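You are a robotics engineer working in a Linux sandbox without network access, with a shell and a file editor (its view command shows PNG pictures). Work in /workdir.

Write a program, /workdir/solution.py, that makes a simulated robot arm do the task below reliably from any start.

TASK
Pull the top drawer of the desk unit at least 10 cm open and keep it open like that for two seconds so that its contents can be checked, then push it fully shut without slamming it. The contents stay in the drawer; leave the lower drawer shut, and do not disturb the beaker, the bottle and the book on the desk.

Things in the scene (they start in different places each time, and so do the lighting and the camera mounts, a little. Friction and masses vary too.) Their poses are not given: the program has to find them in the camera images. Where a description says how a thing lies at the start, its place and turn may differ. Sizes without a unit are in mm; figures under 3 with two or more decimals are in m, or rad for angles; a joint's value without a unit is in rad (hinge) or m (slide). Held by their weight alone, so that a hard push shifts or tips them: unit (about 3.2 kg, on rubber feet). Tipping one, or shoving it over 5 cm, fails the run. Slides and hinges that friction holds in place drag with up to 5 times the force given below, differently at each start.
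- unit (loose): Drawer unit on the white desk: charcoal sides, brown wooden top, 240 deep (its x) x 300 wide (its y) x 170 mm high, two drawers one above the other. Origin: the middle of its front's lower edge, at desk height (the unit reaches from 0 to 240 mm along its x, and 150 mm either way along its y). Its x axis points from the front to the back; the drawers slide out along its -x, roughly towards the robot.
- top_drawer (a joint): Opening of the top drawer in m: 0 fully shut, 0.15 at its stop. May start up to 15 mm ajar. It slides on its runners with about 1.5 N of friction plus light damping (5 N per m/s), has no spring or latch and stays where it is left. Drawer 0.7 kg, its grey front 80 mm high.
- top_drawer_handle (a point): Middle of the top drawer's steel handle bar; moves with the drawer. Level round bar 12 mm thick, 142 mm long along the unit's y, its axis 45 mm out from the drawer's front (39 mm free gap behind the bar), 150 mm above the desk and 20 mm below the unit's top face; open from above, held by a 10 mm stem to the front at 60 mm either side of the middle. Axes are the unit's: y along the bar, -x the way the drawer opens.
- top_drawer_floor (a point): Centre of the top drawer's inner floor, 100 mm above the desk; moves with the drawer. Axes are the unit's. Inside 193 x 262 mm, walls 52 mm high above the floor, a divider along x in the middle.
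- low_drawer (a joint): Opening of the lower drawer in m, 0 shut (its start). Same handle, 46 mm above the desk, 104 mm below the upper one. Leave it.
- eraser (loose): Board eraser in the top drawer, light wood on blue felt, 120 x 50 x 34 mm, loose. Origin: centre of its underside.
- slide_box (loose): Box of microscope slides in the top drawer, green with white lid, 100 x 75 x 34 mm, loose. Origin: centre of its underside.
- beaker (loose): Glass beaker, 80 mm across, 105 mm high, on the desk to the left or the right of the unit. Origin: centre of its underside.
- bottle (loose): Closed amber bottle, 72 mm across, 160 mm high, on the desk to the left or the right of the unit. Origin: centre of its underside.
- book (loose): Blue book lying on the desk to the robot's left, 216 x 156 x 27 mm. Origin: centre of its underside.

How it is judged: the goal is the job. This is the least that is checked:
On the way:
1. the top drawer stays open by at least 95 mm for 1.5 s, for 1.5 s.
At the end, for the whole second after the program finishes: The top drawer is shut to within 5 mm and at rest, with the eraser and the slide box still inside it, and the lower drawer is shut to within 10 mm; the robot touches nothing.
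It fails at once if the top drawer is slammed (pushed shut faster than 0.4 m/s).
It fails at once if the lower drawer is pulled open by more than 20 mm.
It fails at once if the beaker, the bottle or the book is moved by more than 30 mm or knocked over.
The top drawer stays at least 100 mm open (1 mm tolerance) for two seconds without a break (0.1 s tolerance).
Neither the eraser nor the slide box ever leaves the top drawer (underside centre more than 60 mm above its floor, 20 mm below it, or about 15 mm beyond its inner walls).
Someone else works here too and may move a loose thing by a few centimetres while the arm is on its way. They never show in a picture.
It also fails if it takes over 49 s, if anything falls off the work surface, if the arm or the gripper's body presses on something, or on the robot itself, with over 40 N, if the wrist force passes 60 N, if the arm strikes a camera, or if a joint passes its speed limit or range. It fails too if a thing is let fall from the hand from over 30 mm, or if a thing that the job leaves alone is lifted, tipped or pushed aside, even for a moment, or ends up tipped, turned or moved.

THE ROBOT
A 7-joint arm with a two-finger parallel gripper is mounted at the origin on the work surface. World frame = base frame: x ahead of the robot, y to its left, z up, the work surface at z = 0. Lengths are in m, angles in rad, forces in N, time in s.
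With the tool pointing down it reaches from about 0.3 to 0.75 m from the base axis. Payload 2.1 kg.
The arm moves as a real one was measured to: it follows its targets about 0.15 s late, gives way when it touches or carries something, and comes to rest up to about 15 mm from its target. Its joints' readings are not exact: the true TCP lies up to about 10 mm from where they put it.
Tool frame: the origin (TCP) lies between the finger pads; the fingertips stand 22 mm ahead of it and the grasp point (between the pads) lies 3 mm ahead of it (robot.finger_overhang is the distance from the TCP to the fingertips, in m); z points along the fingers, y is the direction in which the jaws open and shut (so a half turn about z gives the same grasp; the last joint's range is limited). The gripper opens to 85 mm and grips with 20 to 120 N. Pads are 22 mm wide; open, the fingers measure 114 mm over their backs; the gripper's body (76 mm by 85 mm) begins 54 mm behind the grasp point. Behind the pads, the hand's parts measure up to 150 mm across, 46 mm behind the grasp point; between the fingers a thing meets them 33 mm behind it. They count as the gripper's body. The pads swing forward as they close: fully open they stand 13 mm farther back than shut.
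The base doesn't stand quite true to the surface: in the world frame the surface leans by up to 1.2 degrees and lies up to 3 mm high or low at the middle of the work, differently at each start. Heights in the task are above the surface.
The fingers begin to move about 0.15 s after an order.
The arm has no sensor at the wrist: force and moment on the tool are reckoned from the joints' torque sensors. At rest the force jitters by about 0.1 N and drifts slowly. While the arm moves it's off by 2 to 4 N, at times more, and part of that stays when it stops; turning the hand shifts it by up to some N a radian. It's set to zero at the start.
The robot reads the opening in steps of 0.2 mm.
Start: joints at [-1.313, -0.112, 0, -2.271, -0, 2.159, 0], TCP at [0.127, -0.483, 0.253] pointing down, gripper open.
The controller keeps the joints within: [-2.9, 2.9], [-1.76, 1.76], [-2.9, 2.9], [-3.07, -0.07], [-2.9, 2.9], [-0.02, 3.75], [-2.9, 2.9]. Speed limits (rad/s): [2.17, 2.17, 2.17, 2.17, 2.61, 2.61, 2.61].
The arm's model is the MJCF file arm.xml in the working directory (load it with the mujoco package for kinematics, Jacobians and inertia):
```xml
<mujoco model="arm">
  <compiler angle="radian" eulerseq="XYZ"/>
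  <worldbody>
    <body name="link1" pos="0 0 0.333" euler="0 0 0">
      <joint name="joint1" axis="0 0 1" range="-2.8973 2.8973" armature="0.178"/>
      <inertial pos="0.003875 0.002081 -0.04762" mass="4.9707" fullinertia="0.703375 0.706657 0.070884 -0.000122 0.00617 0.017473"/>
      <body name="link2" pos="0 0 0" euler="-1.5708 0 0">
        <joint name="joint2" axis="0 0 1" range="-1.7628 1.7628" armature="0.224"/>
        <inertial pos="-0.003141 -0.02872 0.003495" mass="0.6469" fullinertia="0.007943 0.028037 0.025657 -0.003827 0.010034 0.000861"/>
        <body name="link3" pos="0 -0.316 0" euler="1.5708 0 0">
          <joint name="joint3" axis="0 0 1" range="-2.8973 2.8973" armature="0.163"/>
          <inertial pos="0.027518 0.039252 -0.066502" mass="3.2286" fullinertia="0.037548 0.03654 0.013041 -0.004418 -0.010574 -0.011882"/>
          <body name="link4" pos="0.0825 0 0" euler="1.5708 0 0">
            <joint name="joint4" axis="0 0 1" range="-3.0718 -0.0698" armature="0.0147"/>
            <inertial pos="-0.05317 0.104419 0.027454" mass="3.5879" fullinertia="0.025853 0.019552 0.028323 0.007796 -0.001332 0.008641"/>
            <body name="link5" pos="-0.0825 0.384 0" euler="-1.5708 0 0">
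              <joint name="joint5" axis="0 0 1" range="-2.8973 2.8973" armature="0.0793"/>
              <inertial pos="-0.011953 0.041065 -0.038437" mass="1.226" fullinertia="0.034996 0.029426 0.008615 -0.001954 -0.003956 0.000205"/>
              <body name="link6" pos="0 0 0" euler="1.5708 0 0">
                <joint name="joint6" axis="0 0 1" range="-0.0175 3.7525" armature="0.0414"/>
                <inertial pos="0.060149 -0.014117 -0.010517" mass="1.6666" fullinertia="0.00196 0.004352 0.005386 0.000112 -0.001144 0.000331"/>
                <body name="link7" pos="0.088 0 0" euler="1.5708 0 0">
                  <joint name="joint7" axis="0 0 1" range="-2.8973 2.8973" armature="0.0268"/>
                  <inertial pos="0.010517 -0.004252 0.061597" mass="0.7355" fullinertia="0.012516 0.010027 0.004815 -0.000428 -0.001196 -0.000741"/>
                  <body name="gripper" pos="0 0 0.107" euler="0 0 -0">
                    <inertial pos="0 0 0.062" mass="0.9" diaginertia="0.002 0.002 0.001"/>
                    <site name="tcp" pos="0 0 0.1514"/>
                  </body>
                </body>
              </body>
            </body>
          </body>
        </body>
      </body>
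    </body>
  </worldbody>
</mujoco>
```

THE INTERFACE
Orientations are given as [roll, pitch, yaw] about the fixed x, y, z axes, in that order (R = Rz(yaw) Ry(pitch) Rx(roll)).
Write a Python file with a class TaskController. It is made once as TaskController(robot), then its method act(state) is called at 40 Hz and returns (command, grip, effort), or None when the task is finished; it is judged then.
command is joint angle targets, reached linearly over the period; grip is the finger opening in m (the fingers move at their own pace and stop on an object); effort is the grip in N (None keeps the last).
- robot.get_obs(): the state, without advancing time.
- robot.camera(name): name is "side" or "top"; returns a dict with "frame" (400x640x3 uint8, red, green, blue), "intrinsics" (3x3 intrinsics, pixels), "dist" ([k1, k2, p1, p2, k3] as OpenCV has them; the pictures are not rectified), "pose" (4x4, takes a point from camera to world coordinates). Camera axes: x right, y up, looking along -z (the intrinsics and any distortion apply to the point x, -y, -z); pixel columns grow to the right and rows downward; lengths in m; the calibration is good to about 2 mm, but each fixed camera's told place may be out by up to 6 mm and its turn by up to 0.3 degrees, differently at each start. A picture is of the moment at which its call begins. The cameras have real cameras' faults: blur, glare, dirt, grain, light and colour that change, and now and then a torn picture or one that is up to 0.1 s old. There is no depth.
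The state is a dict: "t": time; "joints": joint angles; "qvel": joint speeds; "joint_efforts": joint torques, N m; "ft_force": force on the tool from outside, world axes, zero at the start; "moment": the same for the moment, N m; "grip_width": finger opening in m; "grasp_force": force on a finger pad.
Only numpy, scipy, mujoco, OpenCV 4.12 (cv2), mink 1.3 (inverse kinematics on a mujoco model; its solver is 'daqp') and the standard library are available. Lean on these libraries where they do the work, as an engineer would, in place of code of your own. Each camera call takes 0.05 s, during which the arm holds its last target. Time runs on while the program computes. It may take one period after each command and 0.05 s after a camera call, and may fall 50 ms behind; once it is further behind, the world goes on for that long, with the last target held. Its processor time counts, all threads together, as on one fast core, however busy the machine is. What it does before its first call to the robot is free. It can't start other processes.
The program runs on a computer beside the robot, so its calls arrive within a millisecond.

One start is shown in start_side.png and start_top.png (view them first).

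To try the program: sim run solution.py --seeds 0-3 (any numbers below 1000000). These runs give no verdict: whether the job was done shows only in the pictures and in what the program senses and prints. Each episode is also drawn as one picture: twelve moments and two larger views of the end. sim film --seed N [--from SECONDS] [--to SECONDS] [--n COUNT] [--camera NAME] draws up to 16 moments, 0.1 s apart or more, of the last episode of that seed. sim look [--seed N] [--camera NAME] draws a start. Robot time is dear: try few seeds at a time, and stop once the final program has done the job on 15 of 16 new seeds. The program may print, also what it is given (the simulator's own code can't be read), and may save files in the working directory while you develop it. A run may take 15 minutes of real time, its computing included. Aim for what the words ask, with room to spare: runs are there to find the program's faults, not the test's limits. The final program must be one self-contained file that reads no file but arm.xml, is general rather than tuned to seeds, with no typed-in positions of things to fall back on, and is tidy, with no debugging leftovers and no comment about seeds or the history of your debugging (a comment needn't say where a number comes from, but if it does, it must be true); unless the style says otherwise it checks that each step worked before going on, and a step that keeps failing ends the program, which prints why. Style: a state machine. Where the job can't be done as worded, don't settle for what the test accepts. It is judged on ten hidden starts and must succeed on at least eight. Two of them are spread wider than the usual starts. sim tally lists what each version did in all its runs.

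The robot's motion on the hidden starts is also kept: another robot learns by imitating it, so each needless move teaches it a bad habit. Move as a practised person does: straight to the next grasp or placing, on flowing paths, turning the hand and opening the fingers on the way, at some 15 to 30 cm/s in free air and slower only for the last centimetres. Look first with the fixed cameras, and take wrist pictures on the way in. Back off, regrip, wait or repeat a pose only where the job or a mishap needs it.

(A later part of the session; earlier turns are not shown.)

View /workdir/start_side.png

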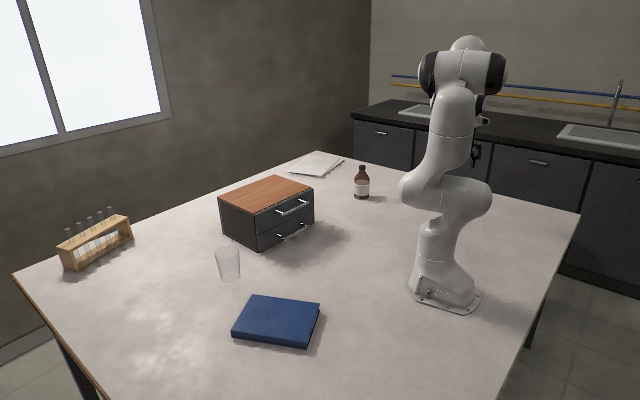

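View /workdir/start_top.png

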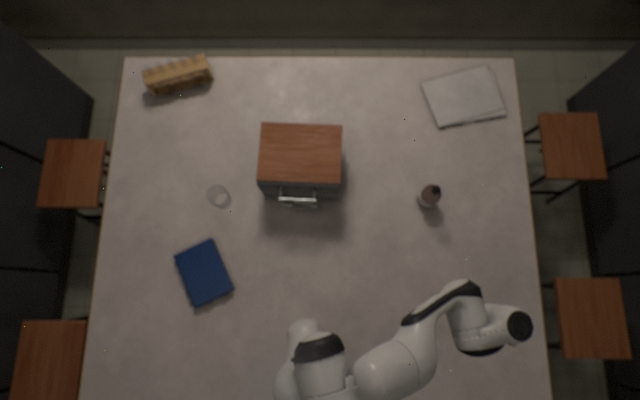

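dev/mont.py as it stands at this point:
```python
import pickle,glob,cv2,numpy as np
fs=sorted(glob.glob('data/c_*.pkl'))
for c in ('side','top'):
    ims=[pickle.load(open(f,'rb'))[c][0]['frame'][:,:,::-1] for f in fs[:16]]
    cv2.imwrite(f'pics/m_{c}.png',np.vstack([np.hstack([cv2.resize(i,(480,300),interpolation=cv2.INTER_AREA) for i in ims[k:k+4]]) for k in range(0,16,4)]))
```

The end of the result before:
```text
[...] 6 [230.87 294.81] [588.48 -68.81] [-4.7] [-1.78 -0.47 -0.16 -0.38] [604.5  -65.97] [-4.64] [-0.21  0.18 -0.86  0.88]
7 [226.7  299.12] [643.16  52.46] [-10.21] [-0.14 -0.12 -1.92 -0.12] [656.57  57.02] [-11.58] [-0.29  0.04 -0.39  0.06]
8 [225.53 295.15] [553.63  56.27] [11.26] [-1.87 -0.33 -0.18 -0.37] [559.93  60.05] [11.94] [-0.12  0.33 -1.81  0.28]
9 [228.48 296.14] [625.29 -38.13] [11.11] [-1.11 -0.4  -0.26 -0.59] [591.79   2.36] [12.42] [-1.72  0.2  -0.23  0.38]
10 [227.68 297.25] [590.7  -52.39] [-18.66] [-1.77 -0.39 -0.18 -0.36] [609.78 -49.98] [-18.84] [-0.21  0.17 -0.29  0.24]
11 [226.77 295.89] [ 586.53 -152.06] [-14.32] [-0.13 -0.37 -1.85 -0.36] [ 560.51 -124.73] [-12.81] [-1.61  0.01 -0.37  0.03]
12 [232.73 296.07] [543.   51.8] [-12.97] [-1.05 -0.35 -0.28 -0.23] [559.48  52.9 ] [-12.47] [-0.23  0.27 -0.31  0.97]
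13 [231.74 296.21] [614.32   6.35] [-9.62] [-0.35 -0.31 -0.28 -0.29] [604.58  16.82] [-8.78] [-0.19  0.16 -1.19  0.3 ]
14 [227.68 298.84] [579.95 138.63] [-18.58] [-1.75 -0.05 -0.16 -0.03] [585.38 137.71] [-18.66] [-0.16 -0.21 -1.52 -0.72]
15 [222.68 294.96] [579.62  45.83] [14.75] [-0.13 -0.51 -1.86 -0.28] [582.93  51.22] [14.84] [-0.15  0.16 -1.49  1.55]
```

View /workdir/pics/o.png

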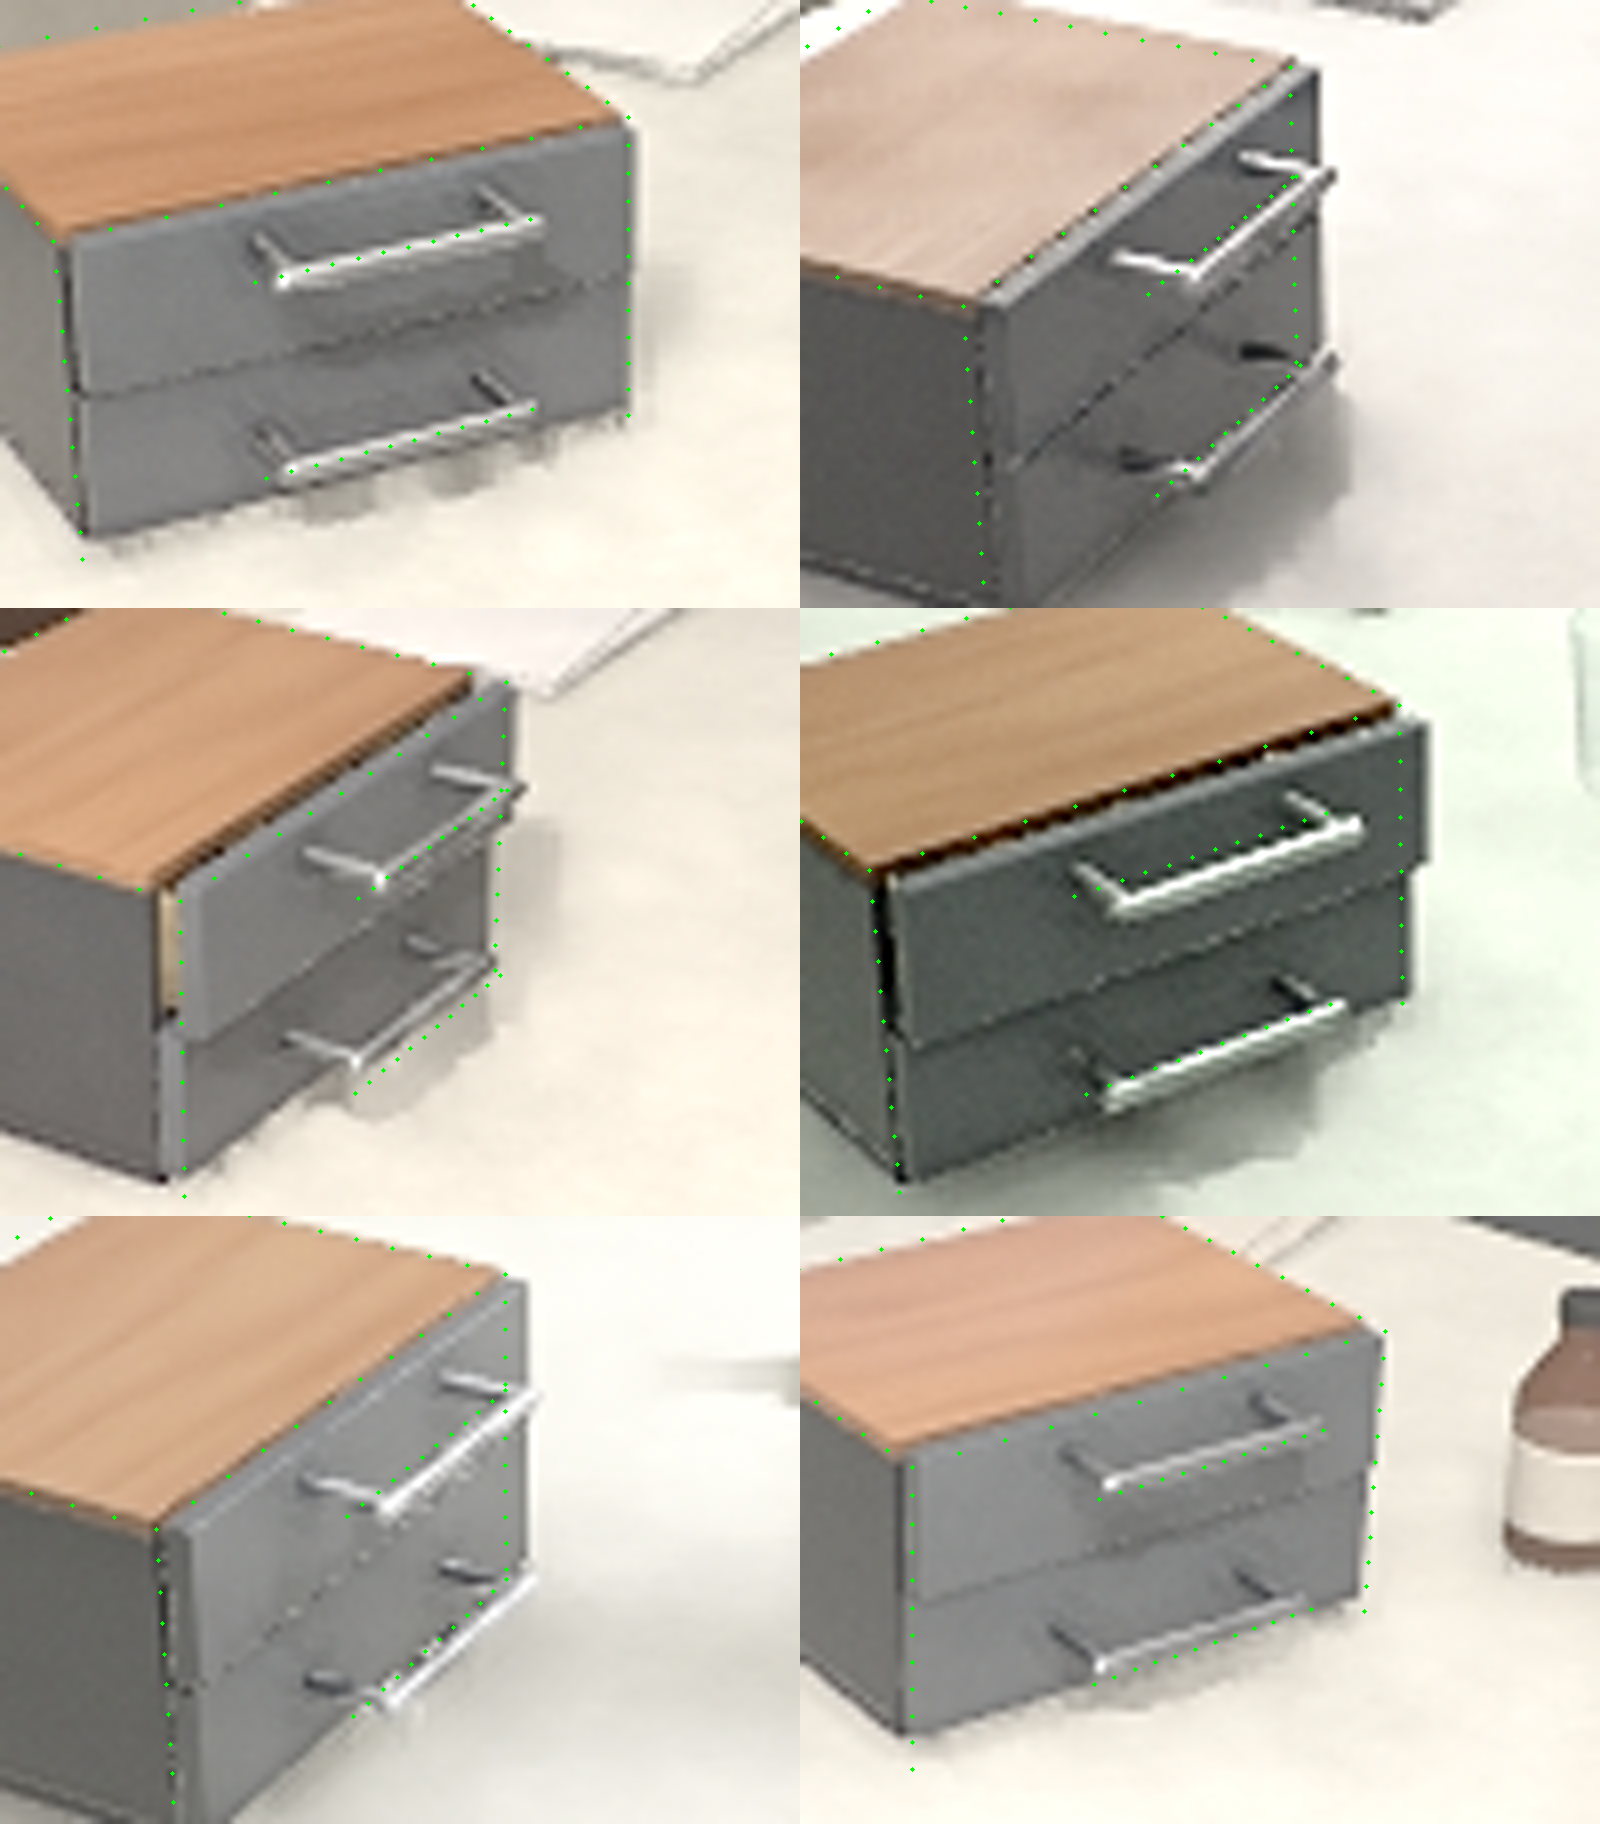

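```bash
cd /workdir; cat > dev/vis.py <<'E'
"""Open the top drawer of the desk unit, hold it open, and shut it gently."""
from collections import deque, namedtuple
from pathlib import Path

import cv2
import mink
import mujoco
import numpy as np
from scipy.optimize import least_squares
from scipy.spatial.transform import Rotation

cv2.setNumThreads(1)

# ---------------------------------------------------------------- the unit
# Lengths in m, in the unit's frame.
DEPTH, HALF_WIDTH, HEIGHT = 0.240, 0.150, 0.170
BOARD_FRONT = 0.012         # the wooden top begins behind the drawer fronts
FRONT_HALF_WIDTH = 0.148
BAR_OUT, BAR_HEIGHT, LOW_BAR_HEIGHT = 0.045, 0.150, 0.046
BAR_SPAN = 0.055            # half the bar's length between its stems

# A straight feature of the unit. kind: "wood" is the rim of the wooden top,
# "dark" the outline against the desk, "bar" a bright handle. The unit lies to
# the left of start -> end as the cameras see it. sigma is in pixels.
Edge = namedtuple("Edge", "start end kind sigma on_drawer", defaults=[False])
_FR, _BR = (BOARD_FRONT, -HALF_WIDTH, HEIGHT), (DEPTH, -HALF_WIDTH, HEIGHT)
_FL, _BL = (BOARD_FRONT, HALF_WIDTH, HEIGHT), (DEPTH, HALF_WIDTH, HEIGHT)
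RIM = [Edge(a, b, "wood", 0.4) for a, b in ((_FR, _BR), (_BR, _BL), (_BL, _FL), (_FL, _FR))]
EDGES = {
    "top": RIM,
    "side": RIM + [
        Edge((DEPTH, HALF_WIDTH, 0.14), (DEPTH, HALF_WIDTH, 0.01), "dark", 0.4),
        Edge((DEPTH, HALF_WIDTH, 0.0), (BOARD_FRONT, HALF_WIDTH, 0.0), "dark", 0.7),
        Edge((0, -FRONT_HALF_WIDTH, 0.005), (0, -FRONT_HALF_WIDTH, 0.08), "dark", 0.3),
        Edge((0, -FRONT_HALF_WIDTH, 0.09), (0, -FRONT_HALF_WIDTH, 0.165), "dark", 0.3, True),
        Edge((-BAR_OUT, BAR_SPAN, BAR_HEIGHT), (-BAR_OUT, -BAR_SPAN, BAR_HEIGHT), "bar", 0.6, True),
    ],
}
PIECES, SAMPLES = 6, 6      # an edge is measured in pieces, each a mean of samples


def woodness(rgb):
    return rgb[..., 0] - 0.5 * (rgb[..., 1] + rgb[..., 2])


def rotation(rpy):
    return Rotation.from_euler("xyz", rpy).as_matrix()


class Picture:
    """One camera frame with its calibration."""

    def __init__(self, name, shot):
        self.name = name
        self.frame = shot["frame"].astype(np.float32)
        self.K, self.dist, self.pose = shot["intrinsics"], shot["dist"], shot["pose"]

    def project(self, points, mount_error):
        """Pixels of world points, the camera being off by (shift, turn)."""
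        R = self.pose[:3, :3] @ cv2.Rodrigues(mount_error[3:])[0]
        local = (points.reshape(-1, 3) - self.pose[:3, 3] - mount_error[:3]) @ R * (1, -1, -1)
        x, y = local[:, 0] / local[:, 2], local[:, 1] / local[:, 2]
        k1, k2, p1, p2, k3 = self.dist
        r2 = x * x + y * y
        radial = 1 + r2 * (k1 + r2 * (k2 + r2 * k3))
        u = x * radial + 2 * p1 * x * y + p2 * (r2 + 2 * x * x)
        v = y * radial + 2 * p2 * x * y + p1 * (r2 + 2 * y * y)
        pixels = np.stack([u, v], -1) * np.diag(self.K)[:2] + self.K[:2, 2]
        return pixels.reshape(points.shape[:-1] + (2,))

    def sample(self, pixels):
        return cv2.remap(self.frame, pixels.astype(np.float32), None, cv2.INTER_LINEAR,
                         borderMode=cv2.BORDER_REPLICATE)


class Scene:
    """The unit's pose, the top drawer's opening and the cameras' mount errors."""

    X, Y, Z, ROLL, PITCH, YAW, OPENING = range(7)
    MOUNT = {"top": slice(7, 13), "side": slice(13, 19)}
    PLANAR = [X, Y, YAW]
    # Expected spread about zero of each parameter.
    SPREAD = np.array([np.inf, np.inf, 0.0025, 0.008, 0.008, np.inf, np.inf]
                      + 2 * ([0.003] * 3 + [0.0025] * 3))

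    def __init__(self, values=None):
        self.values = np.zeros(19) if values is None else values.copy()

    @property
    def yaw(self):
        return self.values[self.YAW]

    @property
    def opening(self):
        return self.values[self.OPENING]

    @property
    def inward(self):
        """The direction in which the drawer shuts."""
        return rotation(self.values[3:6])[:, 0]

    def world(self, points):
        return points @ rotation(self.values[3:6]).T + self.values[:3]

    def handle(self):
        return self.world(np.array([-BAR_OUT - self.opening, 0, BAR_HEIGHT]))

    def pixels(self, picture, points, on_drawer):
        points = points - np.multiply.outer(on_drawer * self.opening, (1, 0, 0))
        return picture.project(self.world(points), self.values[self.MOUNT[picture.name]])

    def search(self, picture, centre, reach, yaws):
        """Place the unit where the picture best shows its wooden top."""
        cell, band = 0.006, 0.018
        half = int(0.22 / cell)
        steps = cell * np.arange(-half - int(reach / cell), half + int(reach / cell) + 1)
        x, y = np.meshgrid(centre[0] + steps, centre[1] + steps)
        plane = np.stack([x, y, np.full_like(x, HEIGHT + self.values[self.Z])], -1)
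        wood = woodness(picture.sample(picture.project(plane, self.values[self.MOUNT[picture.name]])))
        dx, dy = np.meshgrid(*2 * [cell * np.arange(-half, half + 1)])
        best = -np.inf
        for yaw in yaws:
            c, s = np.cos(yaw), np.sin(yaw)
            outside = np.maximum(abs(c * dx + s * dy) - (DEPTH - BOARD_FRONT) / 2,
                                 abs(c * dy - s * dx) - HALF_WIDTH)
            kernel = -np.clip(outside / cell, -1, 1) * (abs(outside) < band)
            kernel -= (kernel != 0) * kernel[kernel != 0].mean()
            _, score, _, (col, row) = cv2.minMaxLoc(
                cv2.matchTemplate(wood, kernel.astype(np.float32), cv2.TM_CCORR))
            if score > best:
                best = score
                middle = plane[row + half, col + half, :2]
                self.values[self.PLANAR] = *(middle - (DEPTH + BOARD_FRONT) / 2 * np.array([c, s])), yaw

    def measure(self, picture, edges, reach):
        """Find each piece of each edge within reach pixels of where it should be.

        Returns model points, on-drawer flags, found pixels, normals and sigmas.
        """
        along = np.linspace(0.06, 0.94, PIECES * SAMPLES)[:, None]
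        across = np.arange(-reach - 2, reach + 2.01, 0.25)
        rows = []
        for edge in edges:
            points = np.array(edge.start) + along * np.subtract(edge.end, edge.start)
            pixels = self.pixels(picture, points, edge.on_drawer)
            du, dv = pixels[-1] - pixels[0]
            normal = np.array([-dv, du]) / np.hypot(du, dv)
            colour = picture.sample(pixels[:, None] + across[:, None] * normal)
            colour = colour.reshape(PIECES, SAMPLES, -1, 3).mean(1)
            grey = colour.mean(-1)
            if edge.kind == "bar":
                response = grey[:, 8:-8] - np.maximum(grey[:, :-16], grey[:, 16:])
            else:
                falling = woodness(colour) if edge.kind == "wood" else -grey
                response = falling[:, 4:-12] - falling[:, 12:-4]
            offsets = across[8:-8]
            for piece, strength in enumerate(response):
                peak = strength.argmax()
                if strength[peak] < 3 or peak in (0, len(offsets) - 1):
                    continue
                weight = np.maximum(strength - 0.7 * strength[peak], 0) * (abs(offsets - offsets[peak]) < 1.5)
                part = slice(piece * SAMPLES, (piece + 1) * SAMPLES)
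                found = pixels[part].mean(0) + normal * np.average(offsets, weights=weight)
                rows.append((points[part].mean(0), edge.on_drawer, found, normal, edge.sigma))
        return [np.array(column) for column in zip(*rows)]

    def misfit(self, picture, marks):
        points, on_drawer, found, normals, sigmas = marks
        return ((self.pixels(picture, points, on_drawer) - found) * normals).sum(1) / sigmas

    def fit(self, views, free, reaches):
        """Fit the free parameters to views, a list of (picture, edges).

        Returns the share of edge pieces that agree with the result in the worst view.
        """
        for reach in reaches:
            marks = [self.measure(picture, edges, reach) for picture, edges in views]
            if not all(marks):
                return 0.0

            def residuals(values):
                self.values[free] = values
                e = np.concatenate([self.misfit(view[0], m) for view, m in zip(views, marks)])
                return np.r_[2 * np.sign(e) * np.sqrt(np.log1p(e * e / 4)), values / self.SPREAD[free]]

            self.values[free] = least_squares(residuals, self.values[free], x_scale=0.01,
                                              ftol=1e-3, max_nfev=8).x
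        return min((abs(self.misfit(picture, m)) < 2.5).sum() / (PIECES * len(edges))
                   for (picture, edges), m in zip(views, marks))
E
cat > dev/t1.py <<'E'
import sys;sys.path.insert(0,'dev')
from vis import *
import pickle,glob,time
np.set_printoptions(precision=1,suppress=True,linewidth=220)
R=[];M=[]
for i,f in enumerate(sorted(glob.glob('data/c_*.pkl'))):
  d=pickle.load(open(f,'rb'))
  for k in range(3):
    t=time.process_time()
    top,side=Picture('top',d['top'][k]),Picture('side',d['side'][k])
    s=Scene();s.search(top,(.7,0),.33,np.radians(np.arange(-48,49,4)));t1=time.process_time()
    s.fit([(top,RIM)],s.PLANAR,(4,))
    s.fit([(side,RIM)],[13,14,15,16,17,18],(6,))
    s.values[6]=.007
    a=s.fit([(top,EDGES['top']),(side,EDGES['side'])],list(range(19)),(3.5,2))
    t2=time.process_time()
    r=[np.median(s.misfit(p,m))*e.sigma if (m:=s.measure(p,[e],2)) else np.nan for p in (top,side) for e in EDGES[p.name]]
    R.append(r);M.append(s.values/s.SPREAD)
    print(i,s.handle()*1e3,np.degrees(s.values[3:6]),'open %.1f agree %.2f t %.0f %.0f'%(s.opening*1e3,a,(t1-t)*1e3,(t2-t1)*1e3),np.array(r))
np.set_printoptions(precision=2)
print(np.nanmean(R,0),np.nanstd(R,0),np.mean(M,0),np.std(M,0),sep='\n')
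E
OMP_NUM_THREADS=1 python dev/t1.py
```

```text
0 [592.2  41.2 148.4] [ -0.2   0.3 -19.8] open 4.6 agree 1.00 t 15 37 [ 0.   0.  -0.   0.1  0.  -0.2 -0.3 -0.3  0.1  0.3  0.1 -0.2  0.9]
0 [592.4  41.3 148.2] [ -0.2   0.3 -19.8] open 4.7 agree 1.00 t 14 35 [ 0.   0.   0.   0.2  0.  -0.2 -0.3 -0.3  0.1  0.3  0.1 -0.2  0.9]
0 [592.3  41.2 148.3] [ -0.2   0.3 -19.8] open 4.7 agree 1.00 t 12 35 [ 0.   0.   0.   0.1  0.  -0.2 -0.3 -0.3  0.1  0.3  0.1 -0.2  0.9]
1 [585.7  29.3 144.6] [-0.8  0.3 17.8] open 9.0 agree 0.96 t 11 41 [ 0.3 -0.1  0.3 -0.1  0.  -0.2 -0.7 -0.3  0.2  1.   0.2 -0.1  0.9]
1 [585.6  29.4 144.6] [-0.8  0.2 17.8] open 9.0 agree 0.94 t 11 42 [ 0.4 -0.1  0.3 -0.   0.  -0.2 -0.7 -0.3  0.2  1.   0.2 -0.1  0.9]
1 [585.7  29.3 144.6] [-0.8  0.2 17.8] open 8.9 agree 0.94 t 11 39 [ 0.3 -0.1  0.2 -0.1  0.  -0.2 -0.7 -0.3  0.2  1.   0.2 -0.1  0.9]
2 [452.5 -46.8 148.2] [-0.8 -0.4  2.9] open 10.2 agree 0.94 t 12 38 [ 0.1 -0.1  0.1 -0.1  0.1 -0.2 -1.  -0.1  0.2  0.5  0.  -0.   0.7]
2 [452.9 -46.6 147.9] [-0.9 -0.5  2.8] open 10.2 agree 0.96 t 11 37 [ 0.2 -0.2  0.2 -0.2  0.1 -0.2 -0.8 -0.1  0.2  0.5  0.  -0.1  0.7]
2 [453.1 -46.4 147.6] [-0.9 -0.5  2.8] open 10.2 agree 0.98 t 11 37 [ 0.2 -0.2  0.2 -0.1  0.1 -0.3 -0.9 -0.1  0.2  0.5  0.  -0.1  0.7]
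3 [555.6 121.5 147.1] [ -0.3   0.5 -17. ] open 5.0 agree 0.98 t 11 36 [ 0.1 -0.1  0.2 -0.   0.1 -0.  -0.  -0.2  0.2 -1.2  0.1 -0.1  0.3]
3 [555.3 122.2 147.3] [ -0.4   0.5 -17.1] open 5.6 agree 0.98 t 11 39 [ 0.1 -0.   0.1 -0.   0.  -0.1 -0.1 -0.2  0.2 -0.5  0.1 -0.1  0.4]
3 [555.4 122.2 147.3] [ -0.3   0.6 -17.1] open 5.2 agree 1.00 t 12 38 [ 0.1 -0.   0.1 -0.   0.1 -0.   0.  -0.1  0.2 -1.   0.1 -0.1  0.3]
4 [577.6  27.1 146.7] [-0.1 -0.6 -8.9] open 11.4 agree 0.94 t 10 39 [ 0.3 -0.3  0.3 -0.4  0.1 -0.2 -0.3 -0.4  0.1  0.5  0.2 -0.2  1.5]
4 [577.   27.6 146.9] [-0.1 -0.7 -9. ] open 11.4 agree 0.94 t 10 37 [ 0.3 -0.4  0.3 -0.6  0.  -0.1 -0.3 -0.4  0.1  0.5  0.2 -0.1  1.5]
4 [577.2  27.4 146.8] [-0.1 -0.7 -9. ] open 11.5 agree 0.94 t 10 35 [ 0.3 -0.3  0.3 -0.4  0.  -0.1 -0.3 -0.4  0.1  0.5  0.2 -0.2  1.5]
5 [499.   51.9 148.6] [ -0.1   0.3 -16.9] open 15.7 agree 1.00 t 11 33 [-0.1  0.3 -0.1  0.4  0.  -0.2 -0.4 -0.5  0.1  0.3  0.1 -0.2  0.6]
5 [499.2  51.3 148.4] [ -0.1   0.3 -16.7] open 15.8 agree 0.96 t 10 37 [-0.2  0.4 -0.1  0.3 -0.  -0.2 -0.4 -0.7  0.1  0.2  0.1 -0.2  0.6]
5 [498.9  51.8 148.4] [ -0.1   0.3 -16.8] open 15.5 agree 1.00 t 10 35 [-0.1  0.3 -0.1  0.2 -0.  -0.2 -0.4 -0.7  0.1  0.3  0.1 -0.2  0.6]
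6 [541.9 -63.4 147.8] [-0.8  0.2 -5.1] open 7.7 agree 1.00 t 10 32 [ 0.2  0.   0.2 -0.  -0.1 -0.2 -0.3 -0.2  0.1  0.4  0.1 -0.1  0.8]
6 [541.6 -63.3 148.3] [-0.8  0.1 -5.1] open 7.4 agree 1.00 t 11 34 [ 0.2 -0.   0.2 -0.1 -0.  -0.1 -0.4 -0.2  0.1  0.5  0.1 -0.1  0.7]
6 [541.9 -63.4 148.1] [-0.7  0.2 -5.1] open 7.5 agree 1.00 t 12 36 [ 0.2 -0.   0.3 -0.  -0.  -0.1 -0.3 -0.2  0.1  0.5  0.1 -0.1  0.7]
7 [588.2  68.5 149.7] [  0.2  -0.1 -11.2] open 8.2 agree 1.00 t 11 33 [ 0.  -0.   0.1 -0.   0.1 -0.3 -0.3 -0.1  0.2  0.1  0.  -0.1  0.5]
7 [588.2  68.5 149.7] [  0.2  -0.1 -11.2] open 8.3 agree 1.00 t 11 36 [ 0.  -0.1  0.1 -0.   0.1 -0.2 -0.3 -0.1  0.1  0.1  0.  -0.1  0.5]
7 [588.1  68.4 149.9] [  0.2  -0.1 -11.2] open 8.2 agree 1.00 t 10 33 [-0.1 -0.   0.  -0.   0.1 -0.2 -0.3 -0.1  0.2  0.1  0.  -0.1  0.5]
8 [513.5  44.2 146.6] [-0.6  0.5 11.2] open 1.4 agree 0.98 t 12 39 [ 0.1  0.1  0.1  0.1 -0.  -0.1 -0.4 -0.   0.1  0.5  0.   0.  -0. ]
8 [511.7  43.7 147.4] [-0.4  0.5 11.4] open 2.3 agree 0.96 t 11 39 [ 0.1  0.1  0.1  0.1 -0.1 -0.  -0.3 -0.1  0.1  0.2  0.1  0.   0. ]
8 [511.8  43.9 147.2] [-0.5  0.5 11.3] open 2.3 agree 0.98 t 12 35 [ 0.1  0.2  0.1  0.2 -0.1 -0.  -0.1 -0.1  0.1  0.2  0.1  0.   0. ]
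9 [575.  -45.7 144.2] [-1.   0.5 10.9] open 13.2 agree 0.83 t 12 41 [ 0.1  0.   0.1  0.2  0.  -0.2 -1.1 -0.2  0.1  0.6  0.1 -0.1  0.9]
9 [575.9 -45.2 144. ] [-1.2  0.6 10.8] open 13.6 agree 0.83 t 11 45 [ 0.1  0.1  0.1  0.5  0.1 -0.2 -0.9 -0.3  0.1  0.7  0.1 -0.1  0.9]
9 [573.8 -46.4 144.3] [-1.   0.3 10.8] open 13.0 agree 0.79 t 11 44 [ 0.3 -0.2  0.2 -0.9  0.1 -0.1 -1.1 -0.2  0.1  0.6  0.1 -0.1  1. ]
10 [553.7 -36.3 146.7] [ -0.5  -0.4 -18.9] open 6.2 agree 1.00 t 13 32 [ 0.1 -0.   0.1 -0.  -0.  -0.1 -0.1 -0.2  0.3  0.   0.2 -0.1  0.2]
10 [553.  -35.4 146.5] [ -0.5  -0.5 -19. ] open 6.4 agree 1.00 t 11 35 [ 0.1  0.   0.1  0.  -0.1 -0.1 -0.1 -0.2  0.2 -0.   0.2 -0.   0.3]
10 [553.9 -35.7 146.3] [ -0.5  -0.5 -19. ] open 6.2 agree 1.00 t 12 32 [ 0.1  0.1  0.1  0.1 -0.1 -0.1 -0.1 -0.2  0.3  0.   0.2 -0.1  0.2]
11 [ 532.1 -134.2  147.2] [ -0.5   0.8 -14.6] open 4.5 agree 1.00 t 11 34 [ 0.  -0.   0.1  0.   0.  -0.1 -0.5 -0.2  0.2  0.4  0.1 -0.1  0.8]
11 [ 532.1 -134.3  147.4] [ -0.5   0.8 -14.6] open 4.5 agree 1.00 t 11 36 [ 0.1 -0.   0.1  0.   0.  -0.1 -0.5 -0.2  0.2  0.4  0.1 -0.1  0.8]
11 [ 532.1 -134.4  147.2] [ -0.5   0.8 -14.5] open 4.6 agree 1.00 t 11 34 [ 0.2 -0.   0.1  0.   0.  -0.1 -0.5 -0.2  0.1  0.4  0.1 -0.1  0.8]
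12 [490.  69. 148.] [ -0.9  -0.3 -13.3] open 14.2 agree 1.00 t 12 33 [ 0.   0.1  0.1  0.1 -0.1 -0.2 -0.2 -0.3  0.1  0.   0.1 -0.1  0.5]
12 [489.7  69.  148.3] [ -0.9  -0.3 -13.3] open 14.2 agree 1.00 t 11 35 [ 0.1  0.1 -0.   0.2 -0.1 -0.2 -0.3 -0.3  0.1  0.   0.1 -0.1  0.5]
12 [489.9  69.1 148.3] [ -0.8  -0.1 -13.3] open 14.6 agree 1.00 t 11 35 [ 0.1  0.1  0.   0.  -0.1 -0.1 -0.2 -0.2  0.1  0.   0.1 -0.1  0.4]
13 [557.2  15.8 146.9] [-0.8  0.2 -9.9] open 13.9 agree 0.79 t 12 39 [ 0.   0.1  0.   1.  -0.1 -0.1 -0.4 -0.4  0.1  0.5  0.2 -0.1  1.4]
13 [556.6  14.8 147.2] [-0.8  0.1 -9.6] open 13.7 agree 0.75 t 11 43 [ 0.1 -0.1  0.1  1.1 -0.1 -0.1 -0.4 -0.4  0.1  0.5  0.2 -0.2  1.4]
13 [558.   15.8 146.6] [-0.8  0.3 -9.9] open 14.1 agree 0.83 t 12 42 [ 0.   0.1  0.1  0.7 -0.1 -0.2 -0.4 -0.5  0.1  0.5  0.1 -0.2  1.4]
14 [530.1 154.7 149.2] [  0.6   0.6 -18.5] open 11.5 agree 1.00 t 12 33 [ 0.   0.1 -0.1  0.1 -0.  -0.  -0.  -0.2  0.2 -0.5  0.2 -0.2  0.6]
14 [530.3 154.7 148.9] [  0.6   0.6 -18.5] open 11.6 agree 1.00 t 10 31 [ 0.   0.1  0.   0.1  0.  -0.  -0.  -0.2  0.2 -0.5  0.2 -0.2  0.6]
14 [529.8 154.9 149.2] [  0.6   0.7 -18.5] open 11.7 agree 1.00 t 11 31 [-0.   0.1 -0.   0.1  0.  -0.  -0.  -0.2  0.2 -0.5  0.2 -0.2  0.6]
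15 [532.5  29.  146.1] [-1.5  0.4 14.1] open 1.7 agree 0.98 t 11 35 [ 0.   0.3  0.   0.2 -0.  -0.2 -0.7 -0.2  0.3  0.5  0.1 -0.1  0.6]
15 [532.3  29.  146.2] [-1.5  0.4 14.1] open 1.7 agree 0.98 t 11 35 [-0.   0.3 -0.   0.3 -0.  -0.3 -0.6 -0.2  0.3  0.5  0.1 -0.1  0.6]
15 [532.4  29.  146.2] [-1.5  0.4 14.2] open 1.8 agree 0.98 t 10 34 [ 0.   0.3 -0.   0.2 -0.  -0.2 -0.6 -0.2  0.3  0.5  0.1 -0.1  0.6]
[ 0.1   0.02  0.1   0.08  0.   -0.15 -0.41 -0.25  0.16  0.25  0.11 -0.11  0.7 ]
[0.12 0.16 0.11 0.32 0.06 0.07 0.28 0.15 0.06 0.44 0.05 0.05 0.37]
[ 0.    0.   -1.14 -1.1   0.36  0.    0.    0.23 -0.02  0.86  0.7  -0.01 -0.17 -0.23  0.02  0.51  0.23  0.03 -0.12]
[0.   0.   0.61 1.08 0.89 0.   0.   0.38 0.4  0.34 0.49 0.42 0.16 0.38 0.4  0.61 0.78 0.45 0.28]
```

```bash
cd /workdir; python - <<'E'
s=open('dev/vis.py').read()
a=s.index('EDGES = {');b=s.index('PIECES, SAMPLES')
s=s[:a]+'''_LIP = (0, 0, -0.004)       # from the side, the board's near rim adds to its top
_GLINT = BAR_HEIGHT + 0.003  # the bar is brightest on its upper side
SIDE_CARCASS = [
    RIM[0], RIM[1], Edge(np.add(_BL, _LIP), np.add(_FL, _LIP), "wood", 0.5), RIM[3],
    Edge((DEPTH, HALF_WIDTH, 0.14), (DEPTH, HALF_WIDTH, 0.01), "dark", 0.4),
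    Edge((DEPTH, HALF_WIDTH, 0.002), (BOARD_FRONT, HALF_WIDTH, 0.002), "dark", 0.8),
    Edge((0, -FRONT_HALF_WIDTH, 0.005), (0, -FRONT_HALF_WIDTH, 0.08), "dark", 0.3),
]
SIDE_DRAWER = [
    Edge((0, -FRONT_HALF_WIDTH, 0.09), (0, -FRONT_HALF_WIDTH, 0.165), "dark", 0.3, True),
    Edge((-BAR_OUT, BAR_SPAN, _GLINT), (-BAR_OUT, -BAR_SPAN, _GLINT), "bar", 0.6, True),
]
'''+s[b:]
s=s.replace('FRONT_HALF_WIDTH = 0.148','FRONT_HALF_WIDTH = 0.149')
open('dev/vis.py','w').write(s)
t=open('dev/t1.py').read().replace("R=[];M=[]","R=[];M=[];EDGES={'top':RIM,'side':SIDE_CARCASS+SIDE_DRAWER}")
open('dev/t1.py','w').write(t)
E
OMP_NUM_THREADS=1 python dev/t1.py | awk 'NR%3==1 || NR>48'
cat > dev/ctl.py <<'E'


# ---------------------------------------------------------------- the arm
PERIOD = 0.025
ARM_LAG = 0.15


class Arm:
    """Kinematics of the arm with its tool pointing down."""

    def __init__(self):
        self.model = mujoco.MjModel.from_xml_path("arm.xml")
        self.data = mujoco.MjData(self.model)
        self.config = mink.Configuration(self.model)
        self.tool = mink.FrameTask("tcp", "site", position_cost=1.0, orientation_cost=0.5)
        self.posture = mink.PostureTask(self.model, cost=[0, 0, 0.05, 0, 0, 0, 0])
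        self.posture.set_target(np.zeros(7))
        self.limits = [mink.ConfigurationLimit(self.model, min_distance_from_limits=0.03)]

    def tcp(self, joints):
        """Position of the TCP and heading of the line along which the jaws move."""
        self.data.qpos[:] = joints
        mujoco.mj_kinematics(self.model, self.data)
        jaws = self.data.site("tcp").xmat.reshape(3, 3)[:, 1]
        heading = np.arctan(jaws[1] / jaws[0])
        return np.r_[self.data.site("tcp").xpos, heading]

    def solve(self, pose):
        """Joint angles for pose = (x, y, z, heading), next to the previous ones."""
        c, s = np.cos(pose[3]), np.sin(pose[3])
        R = np.array([[-s, c, 0], [c, s, 0], [0, 0, -1]]) * (self.side, self.side, 1)
        self.tool.set_target(mink.SE3.from_rotation_and_translation(mink.SO3.from_matrix(R), pose[:3]))
        for _ in range(2):
            velocity = mink.solve_ik(self.config, [self.tool, self.posture], 1.0, "daqp",
                                     damping=1e-5, limits=self.limits)
            self.config.integrate_inplace(velocity, 1.0)
        return self.config.q.copy()
E
python - <<'E'
import mujoco,numpy as np
m=mujoco.MjModel.from_xml_path('/workdir/arm.xml');d=mujoco.MjData(m);d.qpos[:]=[-1.313, -0.112, 0, -2.271, -0, 2.159, 0];mujoco.mj_kinematics(m,d);print(d.site('tcp').xmat.reshape(3,3).round(3))
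E
```

```text
0 [594.4  39.3 147.3] [  0.2   0.  -19.8] open 4.0 agree 1.00 t 13 33 [ 0.   0.  -0.   0.1 -0.1 -0.1 -0.1 -0.2  0.1 -0.1  0.1 -0.1  0.2]
1 [585.   28.3 144.8] [-0.3  0.2 18.2] open 8.7 agree 0.96 t 11 39 [ 0.3 -0.1  0.2 -0.1 -0.1 -0.1 -0.4 -0.3  0.2  0.4  0.2 -0.   0.4]
2 [452.7 -47.8 147.8] [-0.5 -0.6  3.1] open 9.8 agree 0.98 t 12 40 [ 0.1 -0.1  0.1 -0.1 -0.  -0.1 -0.4  0.   0.2  0.   0.   0.   0.1]
3 [558.  119.  145.6] [ -0.2   0.1 -17. ] open 5.4 agree 0.94 t 11 39 [ 0.1 -0.   0.1 -0.  -0.   0.1  0.3 -0.   0.1 -0.6  0.1  0.  -0.2]
4 [579.4  25.3 146.3] [ 0.4 -0.8 -8.8] open 10.0 agree 1.00 t 12 36 [ 0.3 -0.3  0.3 -0.3 -0.1 -0.  -0.1 -0.4  0.1  0.   0.3 -0.1  0.6]
5 [500.9  50.1 147.3] [  0.3  -0.  -16.8] open 15.1 agree 1.00 t 12 38 [-0.1  0.4 -0.   0.4 -0.2 -0.1 -0.2 -0.3  0.1 -0.1  0.1 -0.   0. ]
6 [542.6 -65.2 147.3] [-0.3 -0.1 -4.8] open 7.0 agree 1.00 t 10 32 [ 0.2  0.   0.2  0.  -0.2 -0.  -0.  -0.1  0.  -0.1  0.1 -0.   0.2]
7 [590.3  66.3 148.5] [  0.6  -0.4 -11. ] open 7.8 agree 1.00 t 11 35 [-0.  -0.   0.   0.  -0.  -0.1 -0.1  0.   0.2 -0.3  0.   0.  -0.1]
8 [513.   42.7 146.6] [-0.1  0.3 11.6] open 1.1 agree 0.98 t 12 38 [ 0.1  0.2  0.1  0.2 -0.1  0.  -0.   0.1  0.1 -0.1  0.   0.1 -0.6]
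9 [573.9 -46.5 144.4] [-0.7  0.3 11.1] open 13.0 agree 0.83 t 11 39 [ 0.2 -0.   0.2  0.5 -0.  -0.1 -0.4 -0.1  0.2  0.2  0.1  0.   0.4]
10 [555.6 -38.6 145.4] [ -0.2  -0.7 -18.8] open 6.1 agree 1.00 t 11 32 [ 0.1 -0.   0.1  0.  -0.1 -0.   0.2 -0.   0.3 -0.3  0.2  0.  -0.3]
11 [ 533.3 -136.5  146.5] [ -0.1   0.5 -14.4] open 3.9 agree 1.00 t 11 35 [ 0.1  0.   0.1  0.  -0.1 -0.  -0.2 -0.1  0.2 -0.1  0.1 -0.   0.2]
12 [491.8  66.6 146.8] [ -0.5  -0.6 -13.1] open 13.7 agree 1.00 t 11 37 [ 0.   0.1 -0.   0.2 -0.3 -0.1  0.1 -0.2  0.1 -0.4  0.1  0.  -0.1]
13 [559.5  13.9 146.2] [-0.3  0.2 -9.8] open 12.9 agree 0.83 t 11 39 [ 0.   0.2  0.   0.9 -0.2 -0.  -0.2 -0.6  0.1 -0.   0.2 -0.1  0.5]
14 [531.9 152.9 147.9] [  0.7   0.3 -18.4] open 11.9 agree 1.00 t 11 33 [ 0.   0.1 -0.1  0.2 -0.1  0.1  0.3 -0.1  0.1 -0.8  0.2 -0.1  0.1]
15 [532.1  27.8 146.1] [-0.9  0.2 14.5] open 1.1 agree 0.96 t 12 32 [ 0.   0.4 -0.1  0.3 -0.1 -0.1 -0.3 -0.1  0.3 -0.2  0.1  0.   0.1]
[ 0.1   0.04  0.09  0.11 -0.11 -0.04 -0.07 -0.16  0.13 -0.19  0.12 -0.01  0.11]
[0.11 0.17 0.12 0.32 0.07 0.07 0.22 0.16 0.06 0.34 0.06 0.07 0.29]
[ 0.    0.   -1.34 -0.25 -0.15  0.    0.    0.23 -0.2   0.99  0.8  -0.2  -0.05 -0.23  0.2   0.62  0.28 -0.07  0.1 ]
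[0.   0.   0.49 0.98 0.9  0.   0.   0.39 0.37 0.32 0.48 0.38 0.19 0.39 0.37 0.55 0.78 0.43 0.34]
[[ 0.255 -0.967  0.   ]
 [-0.967 -0.255  0.   ]
 [-0.    -0.    -1.   ]]
```

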